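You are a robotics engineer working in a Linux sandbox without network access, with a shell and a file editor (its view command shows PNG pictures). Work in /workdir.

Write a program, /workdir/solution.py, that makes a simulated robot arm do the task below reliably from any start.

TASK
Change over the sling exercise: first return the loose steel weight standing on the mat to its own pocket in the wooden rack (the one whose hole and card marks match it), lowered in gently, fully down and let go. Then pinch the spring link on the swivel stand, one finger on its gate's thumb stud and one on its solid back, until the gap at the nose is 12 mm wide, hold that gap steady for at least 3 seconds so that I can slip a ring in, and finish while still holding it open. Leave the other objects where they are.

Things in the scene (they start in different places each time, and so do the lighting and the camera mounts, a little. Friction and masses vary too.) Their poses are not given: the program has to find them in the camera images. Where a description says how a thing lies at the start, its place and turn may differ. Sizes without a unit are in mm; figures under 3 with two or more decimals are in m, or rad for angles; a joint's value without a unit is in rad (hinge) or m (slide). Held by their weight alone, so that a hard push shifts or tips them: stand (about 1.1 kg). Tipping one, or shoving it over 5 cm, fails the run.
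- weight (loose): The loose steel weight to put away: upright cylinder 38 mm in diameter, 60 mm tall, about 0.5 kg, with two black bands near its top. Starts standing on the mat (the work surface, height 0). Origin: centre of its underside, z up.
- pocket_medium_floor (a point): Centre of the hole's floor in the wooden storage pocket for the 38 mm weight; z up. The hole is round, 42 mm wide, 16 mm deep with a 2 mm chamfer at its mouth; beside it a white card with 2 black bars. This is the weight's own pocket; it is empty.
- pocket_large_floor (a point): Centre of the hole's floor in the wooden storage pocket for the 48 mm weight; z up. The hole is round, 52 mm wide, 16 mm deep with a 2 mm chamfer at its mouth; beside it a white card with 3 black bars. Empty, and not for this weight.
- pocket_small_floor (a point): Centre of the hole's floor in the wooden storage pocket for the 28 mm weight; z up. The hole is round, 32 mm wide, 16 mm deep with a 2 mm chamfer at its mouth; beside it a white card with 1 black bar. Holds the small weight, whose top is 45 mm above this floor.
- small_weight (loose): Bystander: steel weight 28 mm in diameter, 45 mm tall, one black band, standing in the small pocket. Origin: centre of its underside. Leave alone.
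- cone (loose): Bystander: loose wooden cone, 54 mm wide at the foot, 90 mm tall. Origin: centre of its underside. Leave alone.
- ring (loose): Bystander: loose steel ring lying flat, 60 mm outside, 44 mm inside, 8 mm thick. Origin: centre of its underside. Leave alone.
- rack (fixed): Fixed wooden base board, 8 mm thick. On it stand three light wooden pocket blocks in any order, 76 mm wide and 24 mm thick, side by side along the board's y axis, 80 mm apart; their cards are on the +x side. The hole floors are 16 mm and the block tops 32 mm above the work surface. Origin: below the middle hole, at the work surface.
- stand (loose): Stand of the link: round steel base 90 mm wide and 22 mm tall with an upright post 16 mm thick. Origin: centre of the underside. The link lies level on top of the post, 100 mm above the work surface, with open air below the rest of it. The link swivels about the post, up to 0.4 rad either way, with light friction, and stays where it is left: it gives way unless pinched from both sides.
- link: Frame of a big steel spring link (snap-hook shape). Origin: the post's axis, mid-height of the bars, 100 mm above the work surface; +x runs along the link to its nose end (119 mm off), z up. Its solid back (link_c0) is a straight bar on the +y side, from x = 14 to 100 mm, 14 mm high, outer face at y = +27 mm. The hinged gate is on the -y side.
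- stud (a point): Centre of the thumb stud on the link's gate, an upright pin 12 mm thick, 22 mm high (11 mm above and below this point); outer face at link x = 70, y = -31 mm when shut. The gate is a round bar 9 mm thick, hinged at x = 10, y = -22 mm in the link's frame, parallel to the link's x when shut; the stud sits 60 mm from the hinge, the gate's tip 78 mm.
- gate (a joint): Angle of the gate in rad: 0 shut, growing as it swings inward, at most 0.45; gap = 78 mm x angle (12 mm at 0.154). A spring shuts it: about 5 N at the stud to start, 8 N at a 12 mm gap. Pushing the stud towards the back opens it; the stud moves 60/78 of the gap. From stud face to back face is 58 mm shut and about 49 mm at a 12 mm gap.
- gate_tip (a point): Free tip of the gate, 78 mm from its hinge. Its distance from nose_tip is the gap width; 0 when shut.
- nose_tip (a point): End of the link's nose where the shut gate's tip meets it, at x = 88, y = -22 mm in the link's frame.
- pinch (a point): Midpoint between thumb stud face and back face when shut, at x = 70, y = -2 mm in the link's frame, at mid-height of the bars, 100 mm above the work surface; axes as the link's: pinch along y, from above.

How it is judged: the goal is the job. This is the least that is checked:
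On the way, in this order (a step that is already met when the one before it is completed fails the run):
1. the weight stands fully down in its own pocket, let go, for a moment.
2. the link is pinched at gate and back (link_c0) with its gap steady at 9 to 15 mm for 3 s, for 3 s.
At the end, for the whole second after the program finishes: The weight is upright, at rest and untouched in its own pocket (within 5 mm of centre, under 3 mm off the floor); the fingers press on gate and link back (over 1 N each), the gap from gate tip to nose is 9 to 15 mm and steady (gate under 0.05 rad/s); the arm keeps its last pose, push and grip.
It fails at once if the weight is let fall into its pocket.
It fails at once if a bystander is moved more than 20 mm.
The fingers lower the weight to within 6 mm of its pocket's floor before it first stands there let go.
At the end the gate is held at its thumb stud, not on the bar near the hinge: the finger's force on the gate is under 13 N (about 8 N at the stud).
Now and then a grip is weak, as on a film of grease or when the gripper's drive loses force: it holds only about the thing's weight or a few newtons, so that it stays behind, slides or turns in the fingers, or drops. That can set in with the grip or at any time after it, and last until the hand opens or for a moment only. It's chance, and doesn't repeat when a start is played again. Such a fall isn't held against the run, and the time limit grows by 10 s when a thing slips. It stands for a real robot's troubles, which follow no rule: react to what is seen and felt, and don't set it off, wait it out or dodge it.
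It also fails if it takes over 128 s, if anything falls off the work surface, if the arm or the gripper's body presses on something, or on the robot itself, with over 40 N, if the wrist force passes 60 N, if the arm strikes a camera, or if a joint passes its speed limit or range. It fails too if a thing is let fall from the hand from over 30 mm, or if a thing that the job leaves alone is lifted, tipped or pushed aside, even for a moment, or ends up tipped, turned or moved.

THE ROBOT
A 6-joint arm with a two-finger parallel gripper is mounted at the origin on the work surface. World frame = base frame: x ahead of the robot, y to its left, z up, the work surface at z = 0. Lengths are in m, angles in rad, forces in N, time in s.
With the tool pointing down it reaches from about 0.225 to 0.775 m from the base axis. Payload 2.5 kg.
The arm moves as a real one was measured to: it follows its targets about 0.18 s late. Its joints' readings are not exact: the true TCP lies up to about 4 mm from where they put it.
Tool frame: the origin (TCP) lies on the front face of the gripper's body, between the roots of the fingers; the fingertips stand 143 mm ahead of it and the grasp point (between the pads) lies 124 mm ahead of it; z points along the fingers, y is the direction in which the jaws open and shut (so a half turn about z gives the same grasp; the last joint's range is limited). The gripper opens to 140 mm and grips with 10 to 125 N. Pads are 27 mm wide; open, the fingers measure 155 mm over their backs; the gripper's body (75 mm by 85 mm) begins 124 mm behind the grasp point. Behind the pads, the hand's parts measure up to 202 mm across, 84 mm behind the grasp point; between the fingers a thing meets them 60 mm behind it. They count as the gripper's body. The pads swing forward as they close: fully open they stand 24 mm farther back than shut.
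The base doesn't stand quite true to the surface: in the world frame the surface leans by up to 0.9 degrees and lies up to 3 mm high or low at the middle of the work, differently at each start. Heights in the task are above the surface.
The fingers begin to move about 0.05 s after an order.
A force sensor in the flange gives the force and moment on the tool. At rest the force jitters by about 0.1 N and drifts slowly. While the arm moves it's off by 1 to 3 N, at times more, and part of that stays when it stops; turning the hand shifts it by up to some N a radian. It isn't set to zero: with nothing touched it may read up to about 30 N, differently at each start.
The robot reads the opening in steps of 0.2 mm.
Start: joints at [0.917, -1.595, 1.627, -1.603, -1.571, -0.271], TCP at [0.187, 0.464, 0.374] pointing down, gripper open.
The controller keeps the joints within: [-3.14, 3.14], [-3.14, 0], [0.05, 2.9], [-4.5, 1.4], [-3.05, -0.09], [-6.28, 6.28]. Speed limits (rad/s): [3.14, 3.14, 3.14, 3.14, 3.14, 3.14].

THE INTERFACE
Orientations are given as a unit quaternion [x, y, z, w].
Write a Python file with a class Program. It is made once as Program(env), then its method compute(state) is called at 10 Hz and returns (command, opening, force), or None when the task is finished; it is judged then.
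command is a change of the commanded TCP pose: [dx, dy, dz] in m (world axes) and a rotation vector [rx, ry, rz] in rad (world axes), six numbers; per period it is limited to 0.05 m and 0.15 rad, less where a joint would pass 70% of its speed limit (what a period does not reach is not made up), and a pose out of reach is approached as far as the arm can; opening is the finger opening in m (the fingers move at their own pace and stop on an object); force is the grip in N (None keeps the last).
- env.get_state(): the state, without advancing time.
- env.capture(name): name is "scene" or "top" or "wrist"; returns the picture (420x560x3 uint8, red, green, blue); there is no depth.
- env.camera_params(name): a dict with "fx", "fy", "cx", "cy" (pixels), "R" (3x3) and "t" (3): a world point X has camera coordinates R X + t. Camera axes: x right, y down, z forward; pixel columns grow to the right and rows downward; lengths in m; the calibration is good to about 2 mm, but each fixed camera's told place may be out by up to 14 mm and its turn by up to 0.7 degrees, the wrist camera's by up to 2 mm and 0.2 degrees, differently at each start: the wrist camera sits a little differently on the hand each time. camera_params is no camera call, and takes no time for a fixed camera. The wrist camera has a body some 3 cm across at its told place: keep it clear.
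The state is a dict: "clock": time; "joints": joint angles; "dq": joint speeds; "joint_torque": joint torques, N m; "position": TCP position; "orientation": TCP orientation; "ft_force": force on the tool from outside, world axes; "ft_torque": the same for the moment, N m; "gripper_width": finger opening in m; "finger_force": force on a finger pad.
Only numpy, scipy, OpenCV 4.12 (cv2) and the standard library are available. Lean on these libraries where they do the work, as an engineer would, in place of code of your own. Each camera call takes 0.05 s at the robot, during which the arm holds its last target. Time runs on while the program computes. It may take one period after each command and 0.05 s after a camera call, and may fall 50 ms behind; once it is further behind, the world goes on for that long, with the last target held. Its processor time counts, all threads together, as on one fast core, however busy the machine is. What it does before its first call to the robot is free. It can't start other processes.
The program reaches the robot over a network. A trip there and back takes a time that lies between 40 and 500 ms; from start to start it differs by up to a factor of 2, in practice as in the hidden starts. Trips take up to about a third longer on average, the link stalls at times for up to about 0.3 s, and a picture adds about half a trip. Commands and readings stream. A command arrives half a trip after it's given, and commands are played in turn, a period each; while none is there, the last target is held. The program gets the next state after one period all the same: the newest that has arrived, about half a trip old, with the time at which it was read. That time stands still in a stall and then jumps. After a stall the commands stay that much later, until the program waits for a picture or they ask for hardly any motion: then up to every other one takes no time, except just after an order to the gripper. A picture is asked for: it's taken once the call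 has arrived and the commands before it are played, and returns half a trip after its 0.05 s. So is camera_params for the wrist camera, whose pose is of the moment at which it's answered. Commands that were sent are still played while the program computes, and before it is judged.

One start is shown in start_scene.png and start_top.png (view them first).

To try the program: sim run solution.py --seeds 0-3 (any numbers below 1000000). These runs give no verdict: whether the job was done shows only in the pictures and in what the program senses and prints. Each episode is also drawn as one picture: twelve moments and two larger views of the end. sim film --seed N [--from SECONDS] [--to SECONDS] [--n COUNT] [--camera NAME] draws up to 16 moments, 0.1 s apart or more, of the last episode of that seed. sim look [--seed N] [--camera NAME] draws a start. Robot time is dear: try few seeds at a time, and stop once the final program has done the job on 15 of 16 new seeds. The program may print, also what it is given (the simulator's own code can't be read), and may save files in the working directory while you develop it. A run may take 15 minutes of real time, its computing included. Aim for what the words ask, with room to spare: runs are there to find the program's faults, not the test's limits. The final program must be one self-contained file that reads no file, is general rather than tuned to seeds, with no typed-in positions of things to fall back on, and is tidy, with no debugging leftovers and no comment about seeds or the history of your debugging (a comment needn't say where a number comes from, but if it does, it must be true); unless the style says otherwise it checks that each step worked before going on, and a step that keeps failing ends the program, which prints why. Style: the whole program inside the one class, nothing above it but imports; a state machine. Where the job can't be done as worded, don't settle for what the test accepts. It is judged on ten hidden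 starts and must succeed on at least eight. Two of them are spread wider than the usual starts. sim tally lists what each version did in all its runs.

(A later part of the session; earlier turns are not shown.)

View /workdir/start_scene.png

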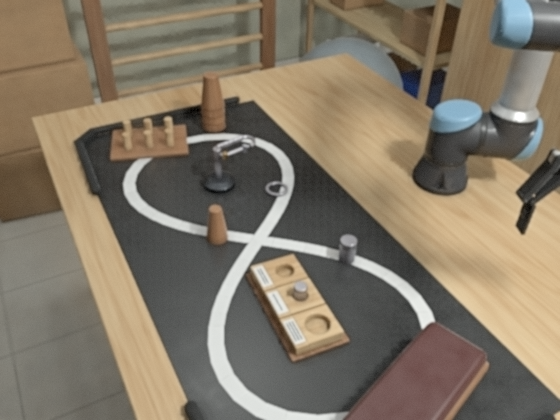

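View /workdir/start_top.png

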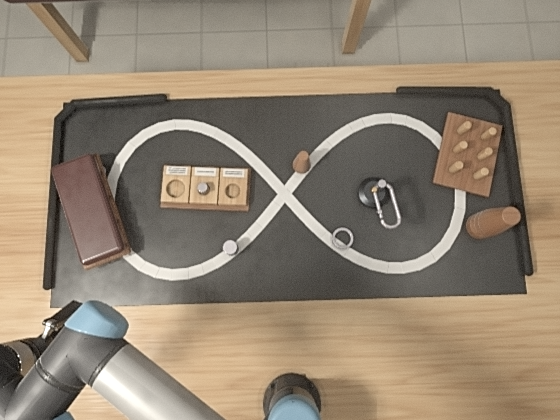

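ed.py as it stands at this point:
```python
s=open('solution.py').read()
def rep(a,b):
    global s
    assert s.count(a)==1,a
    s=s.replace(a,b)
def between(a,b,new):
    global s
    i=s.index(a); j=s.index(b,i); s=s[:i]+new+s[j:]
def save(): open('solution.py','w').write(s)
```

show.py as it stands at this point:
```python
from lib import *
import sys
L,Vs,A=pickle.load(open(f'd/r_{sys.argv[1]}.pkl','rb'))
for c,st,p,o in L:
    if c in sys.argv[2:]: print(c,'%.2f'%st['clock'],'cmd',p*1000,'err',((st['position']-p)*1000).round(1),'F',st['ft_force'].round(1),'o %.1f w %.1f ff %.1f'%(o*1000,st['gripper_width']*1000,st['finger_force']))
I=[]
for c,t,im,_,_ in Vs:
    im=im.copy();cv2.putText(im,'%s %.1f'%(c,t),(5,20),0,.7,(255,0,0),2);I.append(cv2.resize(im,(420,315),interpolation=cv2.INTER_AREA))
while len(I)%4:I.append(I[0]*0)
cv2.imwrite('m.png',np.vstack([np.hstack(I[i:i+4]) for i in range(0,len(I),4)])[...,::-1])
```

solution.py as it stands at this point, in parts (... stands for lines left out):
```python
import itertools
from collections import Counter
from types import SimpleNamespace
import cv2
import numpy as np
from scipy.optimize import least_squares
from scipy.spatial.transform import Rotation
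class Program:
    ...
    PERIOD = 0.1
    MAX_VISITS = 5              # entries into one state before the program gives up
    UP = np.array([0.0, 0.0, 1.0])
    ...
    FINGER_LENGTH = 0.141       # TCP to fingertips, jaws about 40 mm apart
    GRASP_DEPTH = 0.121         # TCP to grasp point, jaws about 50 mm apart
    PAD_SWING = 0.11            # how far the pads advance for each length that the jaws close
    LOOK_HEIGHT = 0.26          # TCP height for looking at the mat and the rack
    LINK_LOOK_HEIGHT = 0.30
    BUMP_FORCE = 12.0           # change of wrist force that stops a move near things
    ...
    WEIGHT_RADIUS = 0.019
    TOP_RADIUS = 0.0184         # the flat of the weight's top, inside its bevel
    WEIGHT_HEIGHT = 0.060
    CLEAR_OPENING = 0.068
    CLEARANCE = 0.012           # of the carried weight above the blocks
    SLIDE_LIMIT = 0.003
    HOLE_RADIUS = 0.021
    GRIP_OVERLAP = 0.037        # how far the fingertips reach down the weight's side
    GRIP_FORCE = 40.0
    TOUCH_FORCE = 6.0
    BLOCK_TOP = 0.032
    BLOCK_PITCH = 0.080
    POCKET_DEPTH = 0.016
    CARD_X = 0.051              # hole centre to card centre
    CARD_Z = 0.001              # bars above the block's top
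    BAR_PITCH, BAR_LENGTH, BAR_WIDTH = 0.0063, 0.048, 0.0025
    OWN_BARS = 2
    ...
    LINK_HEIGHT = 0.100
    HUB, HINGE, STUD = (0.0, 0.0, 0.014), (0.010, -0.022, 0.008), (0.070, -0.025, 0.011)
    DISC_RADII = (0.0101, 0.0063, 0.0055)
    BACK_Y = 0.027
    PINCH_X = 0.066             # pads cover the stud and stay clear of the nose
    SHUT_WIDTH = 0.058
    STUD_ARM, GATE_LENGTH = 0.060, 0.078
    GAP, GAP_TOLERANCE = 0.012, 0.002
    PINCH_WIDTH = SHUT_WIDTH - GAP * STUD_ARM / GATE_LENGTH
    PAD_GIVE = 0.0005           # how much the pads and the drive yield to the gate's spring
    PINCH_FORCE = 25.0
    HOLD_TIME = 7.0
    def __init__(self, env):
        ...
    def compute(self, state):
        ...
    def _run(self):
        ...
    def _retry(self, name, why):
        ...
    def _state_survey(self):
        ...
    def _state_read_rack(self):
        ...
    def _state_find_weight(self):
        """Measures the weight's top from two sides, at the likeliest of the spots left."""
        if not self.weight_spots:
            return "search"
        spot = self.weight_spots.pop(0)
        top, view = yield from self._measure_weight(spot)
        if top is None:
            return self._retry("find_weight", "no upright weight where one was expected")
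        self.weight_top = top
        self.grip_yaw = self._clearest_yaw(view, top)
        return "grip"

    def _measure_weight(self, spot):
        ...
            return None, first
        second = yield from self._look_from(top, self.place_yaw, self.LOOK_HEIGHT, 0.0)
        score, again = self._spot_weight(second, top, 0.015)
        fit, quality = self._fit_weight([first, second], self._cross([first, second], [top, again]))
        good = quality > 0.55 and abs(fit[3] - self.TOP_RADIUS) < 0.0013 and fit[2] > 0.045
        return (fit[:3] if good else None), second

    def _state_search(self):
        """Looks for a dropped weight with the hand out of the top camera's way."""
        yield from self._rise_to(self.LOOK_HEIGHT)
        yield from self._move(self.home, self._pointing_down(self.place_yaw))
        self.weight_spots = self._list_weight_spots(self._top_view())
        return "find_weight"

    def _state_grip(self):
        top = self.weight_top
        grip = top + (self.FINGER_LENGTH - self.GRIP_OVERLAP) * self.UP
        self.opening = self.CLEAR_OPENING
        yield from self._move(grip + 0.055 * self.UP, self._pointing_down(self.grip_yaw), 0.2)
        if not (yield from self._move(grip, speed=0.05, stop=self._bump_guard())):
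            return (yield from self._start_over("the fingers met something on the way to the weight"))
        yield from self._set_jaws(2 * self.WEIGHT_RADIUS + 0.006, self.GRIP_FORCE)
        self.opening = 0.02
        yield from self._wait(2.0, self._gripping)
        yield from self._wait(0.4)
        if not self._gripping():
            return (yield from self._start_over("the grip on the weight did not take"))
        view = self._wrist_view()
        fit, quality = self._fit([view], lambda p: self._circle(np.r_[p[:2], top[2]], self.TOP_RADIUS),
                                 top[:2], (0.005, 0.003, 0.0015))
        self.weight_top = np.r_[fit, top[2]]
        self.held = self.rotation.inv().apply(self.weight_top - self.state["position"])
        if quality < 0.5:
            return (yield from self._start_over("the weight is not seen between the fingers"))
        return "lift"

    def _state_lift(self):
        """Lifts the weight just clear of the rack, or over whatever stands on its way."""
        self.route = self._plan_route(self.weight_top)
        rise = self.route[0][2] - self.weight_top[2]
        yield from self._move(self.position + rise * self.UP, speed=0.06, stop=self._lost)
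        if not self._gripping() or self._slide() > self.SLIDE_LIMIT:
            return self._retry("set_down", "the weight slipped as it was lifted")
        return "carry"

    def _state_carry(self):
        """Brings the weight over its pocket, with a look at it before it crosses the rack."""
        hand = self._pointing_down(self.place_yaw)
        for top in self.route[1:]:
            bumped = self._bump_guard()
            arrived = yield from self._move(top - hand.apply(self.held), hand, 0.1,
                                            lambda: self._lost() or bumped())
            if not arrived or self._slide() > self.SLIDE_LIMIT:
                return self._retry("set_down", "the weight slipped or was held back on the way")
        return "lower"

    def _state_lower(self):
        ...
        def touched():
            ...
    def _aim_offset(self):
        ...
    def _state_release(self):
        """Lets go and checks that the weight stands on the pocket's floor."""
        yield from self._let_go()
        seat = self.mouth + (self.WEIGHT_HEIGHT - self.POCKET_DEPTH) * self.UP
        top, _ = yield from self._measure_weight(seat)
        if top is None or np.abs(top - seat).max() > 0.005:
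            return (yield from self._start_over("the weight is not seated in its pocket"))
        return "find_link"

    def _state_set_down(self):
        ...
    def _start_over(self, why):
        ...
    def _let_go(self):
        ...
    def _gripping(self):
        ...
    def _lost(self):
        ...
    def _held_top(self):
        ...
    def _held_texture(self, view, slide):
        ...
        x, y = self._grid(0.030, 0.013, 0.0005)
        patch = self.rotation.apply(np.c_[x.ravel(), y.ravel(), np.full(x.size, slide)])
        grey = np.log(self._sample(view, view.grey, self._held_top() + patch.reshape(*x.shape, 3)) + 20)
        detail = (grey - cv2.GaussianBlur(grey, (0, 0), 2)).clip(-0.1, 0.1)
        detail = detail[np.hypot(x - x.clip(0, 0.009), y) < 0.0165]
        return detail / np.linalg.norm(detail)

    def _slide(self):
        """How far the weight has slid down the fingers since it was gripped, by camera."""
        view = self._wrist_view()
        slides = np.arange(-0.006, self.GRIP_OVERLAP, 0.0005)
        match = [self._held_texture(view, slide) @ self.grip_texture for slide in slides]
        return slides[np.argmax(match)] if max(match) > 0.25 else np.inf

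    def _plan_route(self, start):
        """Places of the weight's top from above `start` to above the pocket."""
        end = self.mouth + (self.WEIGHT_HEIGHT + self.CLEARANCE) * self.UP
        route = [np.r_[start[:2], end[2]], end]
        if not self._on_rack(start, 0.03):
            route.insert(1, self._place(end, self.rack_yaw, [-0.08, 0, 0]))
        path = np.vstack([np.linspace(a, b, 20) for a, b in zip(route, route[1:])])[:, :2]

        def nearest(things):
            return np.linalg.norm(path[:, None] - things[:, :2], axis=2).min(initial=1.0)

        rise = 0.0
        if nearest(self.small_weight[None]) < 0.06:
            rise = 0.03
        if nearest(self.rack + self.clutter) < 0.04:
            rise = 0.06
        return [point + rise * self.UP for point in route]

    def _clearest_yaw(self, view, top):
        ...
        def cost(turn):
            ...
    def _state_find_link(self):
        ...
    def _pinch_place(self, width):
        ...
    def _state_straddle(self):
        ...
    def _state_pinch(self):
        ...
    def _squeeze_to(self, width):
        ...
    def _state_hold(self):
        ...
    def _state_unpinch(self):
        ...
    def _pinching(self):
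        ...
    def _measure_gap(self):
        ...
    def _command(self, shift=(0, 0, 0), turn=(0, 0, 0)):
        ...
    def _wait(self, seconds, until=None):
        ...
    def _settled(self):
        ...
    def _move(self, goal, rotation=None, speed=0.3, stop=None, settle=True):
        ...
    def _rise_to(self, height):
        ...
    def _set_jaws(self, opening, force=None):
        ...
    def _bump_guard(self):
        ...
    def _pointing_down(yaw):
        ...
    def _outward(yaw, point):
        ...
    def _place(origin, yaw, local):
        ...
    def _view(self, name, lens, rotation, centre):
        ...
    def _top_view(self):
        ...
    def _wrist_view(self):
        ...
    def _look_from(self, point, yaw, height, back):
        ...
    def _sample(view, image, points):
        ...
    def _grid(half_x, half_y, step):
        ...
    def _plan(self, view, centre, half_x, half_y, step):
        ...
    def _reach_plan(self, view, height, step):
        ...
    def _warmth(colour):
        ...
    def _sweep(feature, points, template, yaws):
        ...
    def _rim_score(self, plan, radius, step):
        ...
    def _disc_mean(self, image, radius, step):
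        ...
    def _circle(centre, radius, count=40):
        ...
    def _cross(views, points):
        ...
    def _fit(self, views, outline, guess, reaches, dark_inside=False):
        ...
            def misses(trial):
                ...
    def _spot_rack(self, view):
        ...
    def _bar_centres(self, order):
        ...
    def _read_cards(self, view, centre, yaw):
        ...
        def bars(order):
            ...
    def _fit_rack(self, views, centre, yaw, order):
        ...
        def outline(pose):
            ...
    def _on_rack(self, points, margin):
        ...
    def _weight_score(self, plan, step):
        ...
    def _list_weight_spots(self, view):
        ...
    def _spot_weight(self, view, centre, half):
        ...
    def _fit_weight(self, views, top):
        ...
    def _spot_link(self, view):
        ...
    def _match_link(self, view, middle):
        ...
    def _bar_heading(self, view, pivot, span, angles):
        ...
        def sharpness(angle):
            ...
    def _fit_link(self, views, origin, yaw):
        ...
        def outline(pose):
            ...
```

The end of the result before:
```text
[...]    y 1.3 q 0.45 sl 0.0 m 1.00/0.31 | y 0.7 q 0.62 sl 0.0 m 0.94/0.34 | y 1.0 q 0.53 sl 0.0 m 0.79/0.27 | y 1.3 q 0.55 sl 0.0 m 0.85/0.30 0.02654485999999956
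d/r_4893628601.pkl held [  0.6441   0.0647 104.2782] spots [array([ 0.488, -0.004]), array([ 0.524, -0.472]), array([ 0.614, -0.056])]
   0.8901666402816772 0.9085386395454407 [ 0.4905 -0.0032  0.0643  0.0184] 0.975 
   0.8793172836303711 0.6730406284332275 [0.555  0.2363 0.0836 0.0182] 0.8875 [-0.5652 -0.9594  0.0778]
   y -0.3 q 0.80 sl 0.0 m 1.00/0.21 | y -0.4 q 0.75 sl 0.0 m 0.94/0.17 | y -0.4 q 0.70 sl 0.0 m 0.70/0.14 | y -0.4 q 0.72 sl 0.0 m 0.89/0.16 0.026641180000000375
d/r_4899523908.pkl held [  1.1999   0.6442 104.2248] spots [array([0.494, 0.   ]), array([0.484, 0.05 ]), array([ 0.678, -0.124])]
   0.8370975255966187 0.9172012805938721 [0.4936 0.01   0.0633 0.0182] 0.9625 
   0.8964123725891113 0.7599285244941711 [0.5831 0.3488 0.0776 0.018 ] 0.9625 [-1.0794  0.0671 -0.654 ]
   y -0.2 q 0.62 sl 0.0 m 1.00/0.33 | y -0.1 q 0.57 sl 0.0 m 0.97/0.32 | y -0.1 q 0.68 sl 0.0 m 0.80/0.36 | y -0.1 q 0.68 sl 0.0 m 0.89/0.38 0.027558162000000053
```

```bash
cd /workdir; python3 - <<'E'
from ed import *
rep("0.0184 ","0.0182 ")
between("    def _slide","    def _plan_route",'''    def _slide(self):
        """How far the weight has slid down the fingers since it was gripped, by camera.
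        Its reflections change as it travels, so each look is matched to the one before."""
        view = self._wrist_view()
        slides = np.arange(-0.006, self.GRIP_OVERLAP, 0.0005)
        textures = [self._held_texture(view, slide) for slide in slides]
        match = np.dot(textures, self.last_texture) + 0.1 * (np.abs(slides) < self.SLIDE_LIMIT)
        if match.max() < 0.28:
            return np.inf
        self.last_texture = textures[match.argmax()]
        return slides[match.argmax()]

''')
between("        view = self._wrist_view()\n        fit, quality = self._fit([view], lambda p: self._circle(np.r_[p[:2], top[2]]","    def _state_lift",'''        view, side = self._wrist_view(), self.rotation.apply([0, 1, 0])
        shift, _ = self._fit([view], lambda p: self._circle(top + p[0] * side, self.TOP_RADIUS),
                             [0], (0.004, 0.003, 0.0015))
        self.held = self.rotation.inv().apply(top + shift[0] * side - self.state["position"])
        self.last_texture = self._held_texture(view, 0)
        return "lift"

''')
between("        top, view = yield from self._measure_weight(spot)","    def _state_search",'''        self.grip_yaw = self.place_yaw
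        top, view = yield from self._measure_weight(spot, self.grip_yaw)
        if top is not None:
            self.grip_yaw = self._clearest_yaw(view, top)
            if self.grip_yaw != self.place_yaw:
                top, _ = yield from self._measure_weight(top, self.grip_yaw)
        if top is None:
            return self._retry("find_weight", "no upright weight where one was expected")
        self.weight_top = top
        return "grip"

    def _measure_weight(self, spot, yaw):
        """(centre of the top or None, last view) of a weight standing near `spot`. The wrist
        camera's small offset cancels if the hand has the same yaw when it acts on this."""
        first = yield from self._look_from(spot, yaw, self.LOOK_HEIGHT, 0.085)
        score, top = self._spot_weight(first, spot, 0.05)
        if score < 0.35:
            return None, first
        second = yield from self._look_from(top, yaw, self.LOOK_HEIGHT, 0.0)
        _, again = self._spot_weight(second, top, 0.015)
        fit, quality = self._fit_weight([first, second], self._cross([first, second], [top, again]))
        good = quality > 0.55 and abs(fit[3] - self.TOP_RADIUS) < 0.0013 and fit[2] > 0.045
        return (fit[:3] if good else None), second

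''')
rep("self._measure_weight(seat)","self._measure_weight(seat, self.place_yaw)")
rep("lambda: self._lost() or bumped())","lambda: not self._gripping() or bumped())")
save()
E
cat > go.sh <<'E'
cat solution.py devtail.py $2 > dev.py; sim run dev.py --seeds $1 > o.txt; cat o.txt >> all.txt
grep -vE "^         _(fit|spot|match|read|plan)" o.txt | grep -vE "drawn|printed:" | sed -E 's/peaks.*: \{/{/; s/, [0-9.]+ s of it.*\)/)/' | awk '/^seed/{printf "\n"} /_slide|_measure_gap/{printf "[%.1f] ",$2*1000;next} {gsub(/^ +/,""); printf "%s | ",$0}'
E
bash go.sh 9-20
```

```text

seed 9: ran (59.98 s) | {'wrist_N': 15.21, 'joint_speed': 0.23} | TAG 5040858695 | 0.2 survey | 0.3 read_rack | 6.3 find_weight | 11.6 grip | 17.4 lift | [-0.5] 19.9 carry | [-0.5] [-0.5] 25.0 lower | 31.1 release | 36.1 find_link | 42.1 straddle | 46.2 pinch | [11.7] 49.5 hold | [11.7] Done: the weight is in its pocket and the gate is held 11.7 mm open. | 
seed 10: ran (58.79 s) | {'wrist_N': 17.12, 'joint_speed': 0.22} | TAG 5040765101 | 0.1 survey | 0.2 read_rack | 6.0 find_weight | 11.1 grip | 16.5 lift | [-0.5] 18.9 carry | [-0.5] [-0.5] 24.7 lower | 30.9 release | 35.8 find_link | 41.8 straddle | 45.7 pinch | [11.4] 48.8 hold | [11.4] Done: the weight is in its pocket and the gate is held 11.4 mm open. | 
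seed 11: ran (66.12 s) | {'wrist_N': 25.02, 'joint_speed': 0.24} | TAG 5040788224 | 0.3 survey | 0.4 read_rack | 6.9 find_weight | 13.3 grip | 20.0 lift | [-0.5] 22.8 carry | [-0.5] [-0.5] 28.8 lower | 35.1 release | 40.5 find_link | 47.0 straddle | 51.5 pinch | [11.5] 55.2 hold | [11.5] Done: the weight is in its pocket and the gate is held 11.5 mm open. | 
seed 12: ran (58.85 s) | {'wrist_N': 17.78, 'joint_speed': 0.22} | TAG 5040751363 | 0.1 survey | 0.2 read_rack | 6.0 find_weight | 11.2 grip | 16.5 lift | [-0.5] 18.8 carry | [-1.0] [-1.0] 24.6 lower | 31.3 release | 35.8 find_link | 41.9 straddle | 45.7 pinch | [12.2] 48.8 hold | [12.2] Done: the weight is in its pocket and the gate is held 12.2 mm open. | 
seed 13: ran (90.83 s) | {'wrist_N': 18.34, 'joint_speed': 0.24} | TAG 5082240231 | 0.2 survey | 0.4 read_rack | 6.4 find_weight | 12.1 grip | 18.3 lift | [-0.5] 21.0 carry | [-0.5] [-0.5] 27.5 lower | 34.4 release | 39.6 s: the weight is not seated in its pocket; going to step 'find_weight'. | 39.6 find_weight | 44.0 grip | 50.0 lift | [-1.0] 52.3 carry | [-1.0] 53.9 lower | 61.0 release | 66.3 find_link | 72.5 straddle | 76.9 pinch | [11.2] 80.3 hold | [11.2] Done: the weight is in its pocket and the gate is held 11.2 mm open. | 
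seed 14: ran (69.02 s) | {'wrist_N': 7.99, 'joint_speed': 0.25} | TAG 5086217882 | 0.3 survey | 0.4 read_rack | 6.7 find_weight | 13.2 grip | 19.6 lift | [-0.5] 22.5 carry | [-0.5] [-1.0] 30.3 lower | 37.0 release | 43.0 find_link | 50.0 straddle | 54.6 pinch | [12.0] 58.1 hold | [12.2] Done: the weight is in its pocket and the gate is held 12.2 mm open. | 
seed 15: ran (108.77 s) | {'wrist_N': 19.17, 'joint_speed': 0.29} | TAG 5088313146 | 0.2 survey | 0.3 read_rack | 5.9 find_weight | 11.1 grip | 16.7 lift | [-0.5] 19.0 carry | [-0.5] [-0.5] 23.7 lower | 30.2 release | 34.8 find_link | 40.7 straddle | 44.5 pinch | [14.4] 47.7 s: the pinch did not open the gate to the gap; going to step 'unpinch'. | 47.7 unpinch | 50.6 find_link | 54.6 straddle | 58.6 pinch | [14.4] 61.8 s: the pinch did not open the gate to the gap; going to step 'unpinch'. | 61.8 unpinch | 64.7 find_link | 68.8 straddle | 72.7 pinch | [14.4] 76.0 s: the pinch did not open the gate to the gap; going to step 'unpinch'. | 76.0 unpinch | 78.9 find_link | 83.1 straddle | 87.0 pinch | [14.2] 90.2 s: the pinch did not open the gate to the gap; going to step 'unpinch'. | 90.2 unpinch | 93.0 find_link | 97.0 straddle | 101.1 pinch | [14.2] 104.2 s: the pinch did not open the gate to the gap; going to step 'unpinch'. | 104.2 unpinch | Giving up at step 'find_link': the pinch did not open the gate to the gap. | 
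seed 16: ran (61.91 s) | {'wrist_N': 12.47, 'joint_speed': 0.24} | TAG 5089718247 | 0.2 survey | 0.3 read_rack | 6.0 find_weight | 11.5 grip | 17.2 lift | [-0.5] 19.7 carry | [-0.5] [-0.5] 25.9 lower | 32.5 release | 37.7 find_link | 44.2 straddle | 48.4 pinch | [11.5] 51.6 hold | [11.5] Done: the weight is in its pocket and the gate is held 11.5 mm open. | 
seed 17: ran (59.13 s) | {'wrist_N': 21.08, 'joint_speed': 0.22} | TAG 5133054621 | 0.2 survey | 0.2 read_rack | 5.9 find_weight | 11.2 grip | 16.5 lift | [-0.5] 18.8 carry | [-0.5] [-0.5] 24.4 lower | 31.3 release | 35.9 find_link | 41.5 straddle | 45.5 pinch | [11.2] 48.8 hold | [11.2] Done: the weight is in its pocket and the gate is held 11.2 mm open. | 
seed 18: ran (61.98 s) | {'wrist_N': 18.68, 'joint_speed': 0.25} | TAG 5138491399 | 0.3 survey | 0.4 read_rack | 6.7 find_weight | 12.2 grip | 17.9 lift | [-0.5] 20.5 carry | [-0.5] [-0.5] 26.1 lower | 32.5 release | 37.8 find_link | 44.1 straddle | 48.2 pinch | [11.9] 51.5 hold | [11.9] Done: the weight is in its pocket and the gate is held 11.9 mm open. | 
seed 19: stopped at 25.72 s: the force at the wrist passed 60 N (25.72 s) | {'wrist_N': 61.07, 'joint_speed': 0.24} | TAG 5150540866 | 0.2 survey | 0.3 read_rack | 6.3 find_weight | 11.9 grip | 17.9 lift | [5.0] 20.5 s: the weight slipped as it was lifted; going to step 'set_down'. | 20.5 set_down | 
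seed 20: ran (66.6 s) | {'wrist_N': 22.14, 'joint_speed': 0.23} | TAG 5158372547 | 0.3 survey | 0.4 read_rack | 6.5 find_weight | 12.3 grip | 18.5 lift | [-0.5] 21.2 carry | [-0.5] [-0.5] 28.6 lower | 35.5 release | 40.7 find_link | 47.7 straddle | 52.2 pinch | [11.4] 55.7 hold | [11.4] Done: the weight is in its pocket and the gate is held 11.4 mm open. | 12 run |
```

```bash
cd /workdir; sed -n '/^seed 13: /,/^seed 14: /p' o.txt | sed -n '14,42p'; python3 show.py 5082240231 lower | grep -E "^lower 3[2-4]"; cp m.png m13.png; sed -n '/^seed 15: /,/^seed 16: /p' o.txt | sed -n '26,44p';python3 show.py 5088313146 pinch | sed -n '14,32p'; cp m.png m15.png; python3 show.py 5150540866 lift set_down; sim film --seed 19 --from 17.5 --to 25.7 --camera wrist --n 16
```

View /workdir/m15.png

```text
    12.1 grip
         _fit (([0.0014]), (0.85))
    18.3 lift
         _plan_route [([0.4584, 0.0476, 0.1079]), ([0.5202, 0.2072, 0.1079]), ([0.5998, 0.1995, 0.1079])]
         _slide -0.0004999999999999952
    21.0 carry
         _slide -0.0004999999999999952
         _slide -0.0004999999999999952
    27.5 lower
    34.4 release
         _spot_weight ((0.8625063300132751), ([0.5998, 0.201 , 0.0799]))
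         _spot_weight ((0.7654115557670593), ([0.5968, 0.1995, 0.0799]))
         _fit (([0.5994, 0.1995, 0.0933, 0.017 ]), (0.7125))
    39.6 s: the weight is not seated in its pocket; going to step 'find_weight'.
    39.6 find_weight
         _spot_weight ((0.8716201782226562), ([0.5998, 0.201 , 0.0799]))
         _spot_weight ((0.7592166662216187), ([0.5968, 0.1995, 0.0799]))
         _fit (([0.5996, 0.1991, 0.0785, 0.0181]), (0.975))
    44.0 grip
         _fit (([0.0015]), (0.75))
    50.0 lift
         _plan_route [([0.5996, 0.1991, 0.1079]), ([0.5998, 0.1995, 0.1079])]
         _slide -0.0009999999999999957
    52.3 carry
         _slide -0.0009999999999999957
    53.9 lower
    61.0 release
         _spot_weight ((0.8664660453796387), ([0.5998, 0.201 , 0.0799]))
         _spot_weight ((0.7632191181182861), ([0.5968, 0.1995, 0.0799]))
lower 32.10 cmd [600.1552 201.0178 187.2943] err [-0.3 -0.   4.2] F [ 2.6 14.9 -2.2] o 20.0 w 36.3 ff 39.6
lower 32.18 cmd [600.1552 201.0178 186.998 ] err [-0.3 -0.   3.7] F [ 2.7 15.2 -1.9] o 20.0 w 36.3 ff 39.6
lower 32.28 cmd [600.1552 201.0178 186.7017] err [-0.3 -0.   3.1] F [ 2.7 15.4 -1.9] o 20.0 w 36.3 ff 39.6
lower 32.37 cmd [600.1552 201.0178 186.4054] err [-0.3 -0.   2.7] F [ 2.4 15.5 -2.2] o 20.0 w 36.3 ff 39.6
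lower 32.47 cmd [600.1552 201.0178 186.1091] err [-0.3 -0.   2.1] F [ 2.4 15.1 -2.5] o 20.0 w 36.3 ff 39.6
lower 32.56 cmd [600.1552 201.0178 185.8128] err [-0.3 -0.   1.8] F [ 2.8 15.9 -2.4] o 20.0 w 36.3 ff 39.6
lower 32.66 cmd [600.1552 201.0178 185.5165] err [-0.3 -0.   1.7] F [ 2.5 15.3 -2.7] o 20.0 w 36.3 ff 39.6
lower 32.79 cmd [600.1552 201.0178 185.2202] err [-0.3 -0.   1.6] F [ 2.5 15.1 -2.3] o 20.0 w 36.3 ff 39.6
lower 32.88 cmd [600.1552 201.0178 184.9239] err [-0.3 -0.   1.6] F [ 2.6 15.3 -2.2] o 20.0 w 36.3 ff 39.6
lower 32.98 cmd [600.1552 201.0178 184.6276] err [-0.3 -0.   1.6] F [ 2.4 15.4 -2.1] o 20.0 w 36.3 ff 39.6
lower 33.08 cmd [600.1552 201.0178 184.3313] err [-0.3 -0.   1.6] F [ 2.6 15.5 -1.8] o 20.0 w 36.3 ff 39.6
lower 33.16 cmd [600.1552 201.0178 184.035 ] err [-0.3 -0.   1.7] F [ 2.7 15.6 -2.5] o 20.0 w 36.3 ff 39.6
lower 33.25 cmd [600.1552 201.0178 183.7387] err [-0.3 -0.   1.7] F [ 2.4 15.5 -2.2] o 20.0 w 36.3 ff 39.6
lower 33.38 cmd [600.1552 201.0178 183.4424] err [-0.3 -0.   1.6] F [ 2.6 15.4 -2.1] o 20.0 w 36.3 ff 39.6
lower 33.48 cmd [600.1552 201.0178 183.1461] err [-0.3 -0.   1.6] F [ 2.2 15.3 -2.1] o 20.0 w 36.3 ff 39.6
lower 33.58 cmd [600.1552 201.0178 182.8498] err [-0.3 -0.   1.6] F [ 1.9 15.  -2.3] o 20.0 w 36.3 ff 39.6
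lower 33.65 cmd [600.1552 201.0178 182.5535] err [-0.3 -0.   1.7] F [ 1.9 15.1 -2.8] o 20.0 w 36.3 ff 39.6
lower 33.74 cmd [600.1552 201.0178 182.2572] err [-0.2 -0.   1.8] F [ 1.5 15.2  0. ] o 20.0 w 36.3 ff 39.7
lower 33.84 cmd [600.1064 201.0171 182.6859] err [-0.1 -0.   1.3] F [ 0.5 15.   3.4] o 20.0 w 36.3 ff 40.0
lower 33.98 cmd [600.0576 201.0163 183.1145] err [-0.  -0.   0.8] F [-0.5 14.9  6.8] o 20.0 w 36.3 ff 40.4
lower 34.10 cmd [600.0087 201.0156 183.5432] err [0.1 0.  0.3] F [-1.6 14.6 10.4] o 20.0 w 36.3 ff 40.7
lower 34.19 cmd [599.9599 201.0149 183.9719] err [ 0.2  0.  -0.2] F [-1.8 14.9 13.2] o 20.0 w 36.3 ff 40.9
lower 34.29 cmd [599.9599 201.0149 183.9719] err [ 0.2  0.  -0.2] F [-3.  15.  15.8] o 20.0 w 36.3 ff 41.2
         _fit (([0.5366, 0.1819, 0.079 , 0.0179]), (1.0))
    34.8 find_link
         _match_link (2.9098472595214844, ([ 0.4895, -0.239 ,  0.1   ]), (-2.9583330821303884))
         _match_link (2.6439013481140137, ([ 0.4896, -0.24  ,  0.1   ]), (-2.9845130209103035))
         _fit (([ 0.4888, -0.2397,  0.098 , -2.9805]), (0.9761904761904762))
    40.7 straddle
    44.5 pinch
         _measure_gap 0.014352000000000012
    47.7 s: the pinch did not open the gate to the gap; going to step 'unpinch'.
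    47.7 unpinch
    50.6 find_link
         _match_link (2.9429850578308105, ([ 0.4896, -0.24  ,  0.1   ]), (-2.9845130209103035))
         _match_link (2.6151156425476074, ([ 0.4894, -0.2394,  0.1   ]), (-2.9845130209103035))
         _fit (([ 0.4891, -0.2403,  0.0988, -2.9949]), (0.9702380952380952))
    54.6 straddle
    58.6 pinch
         _measure_gap 0.014352000000000012
    61.8 s: the pinch did not open the gate to the gap; going to step 'unpinch'.
    61.8 unpinch
pinch 45.83 cmd [ 423.5293 -249.6191  219.1671] err [-0.1  0.7 -0.1] F [ 0.3 -3.6  2.9] o 56.5 w 59.9 ff 0.2
pinch 45.94 cmd [ 423.5844 -249.9579  219.2426] err [-0.2  1.  -0.2] F [ 0.6 -4.1  3.2] o 55.8 w 59.3 ff 0.3
pinch 46.03 cmd [ 423.6394 -250.2967  219.3182] err [-0.2  1.3 -0.3] F [ 0.3 -4.1  3.3] o 55.1 w 58.5 ff 0.4
pinch 46.14 cmd [ 423.6945 -250.6356  219.3937] err [-0.3  1.6 -0.3] F [ 0.2 -4.7  3.7] o 54.4 w 58.0 ff 2.9
pinch 46.23 cmd [ 423.7496 -250.9744  219.4692] err [-0.3  1.8 -0.3] F [ 0.1 -4.9  4. ] o 53.8 w 57.4 ff 5.9
pinch 46.33 cmd [ 423.8046 -251.3132  219.5447] err [-0.4  1.9 -0.3] F [-0.8 -4.4  4.5] o 53.1 w 56.8 ff 6.0
pinch 46.42 cmd [ 423.8597 -251.652   219.6202] err [-0.4  2.  -0.3] F [-1.1 -4.   4.8] o 52.4 w 56.1 ff 6.1
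pinch 46.50 cmd [ 423.9147 -251.9909  219.6958] err [-0.4  2.  -0.3] F [-1.5 -3.8  4.6] o 51.7 w 55.3 ff 6.3
pinch 46.64 cmd [ 423.9698 -252.3297  219.7713] err [-0.5  2.  -0.3] F [-2.1 -2.4  5.6] o 51.0 w 54.7 ff 6.0
pinch 46.74 cmd [ 424.0248 -252.6685  219.8468] err [-0.5  2.  -0.3] F [-2.5 -2.6  6.1] o 50.3 w 54.1 ff 6.1
pinch 46.84 cmd [ 424.0799 -253.0073  219.9223] err [-0.5  2.  -0.3] F [-2.8 -2.4  6.1] o 49.6 w 53.3 ff 6.2
pinch 46.91 cmd [ 424.135  -253.3462  219.9978] err [-0.5  2.1 -0.3] F [-2.7 -2.7  6. ] o 49.0 w 52.6 ff 6.5
pinch 47.03 cmd [ 424.19   -253.685   220.0734] err [-0.5  2.1 -0.3] F [-2.4 -2.5  6.5] o 48.3 w 52.0 ff 6.4
pinch 47.08 cmd [ 424.19   -253.685   220.0734] err [-0.4  1.9 -0.3] F [-2.1 -3.2  6. ] o 48.3 w 51.4 ff 7.0
pinch 47.22 cmd [ 424.19   -253.685   220.0734] err [-0.3  1.5 -0.2] F [-2.4 -2.1  6. ] o 48.3 w 50.6 ff 6.7
pinch 47.30 cmd [ 424.19   -253.685   220.0734] err [-0.3  1.2 -0.1] F [-2.8 -2.2  5.8] o 48.3 w 49.9 ff 7.0
pinch 47.43 cmd [ 424.19   -253.685   220.0734] err [-0.2  0.8 -0. ] F [-2.5 -1.9  5.8] o 48.3 w 49.3 ff 6.9
pinch 47.53 cmd [ 424.19   -253.685   220.0734] err [-0.1  0.5  0. ] F [-2.5 -1.2  5.7] o 48.3 w 48.5 ff 7.1
pinch 47.63 cmd [ 424.19   -253.685   220.0734] err [-0.1  0.3  0.1] F [-1.7 -1.2  5.5] o 48.3 w 48.5 ff 6.9
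picture: /workdir/pics/part_0_19.png
```

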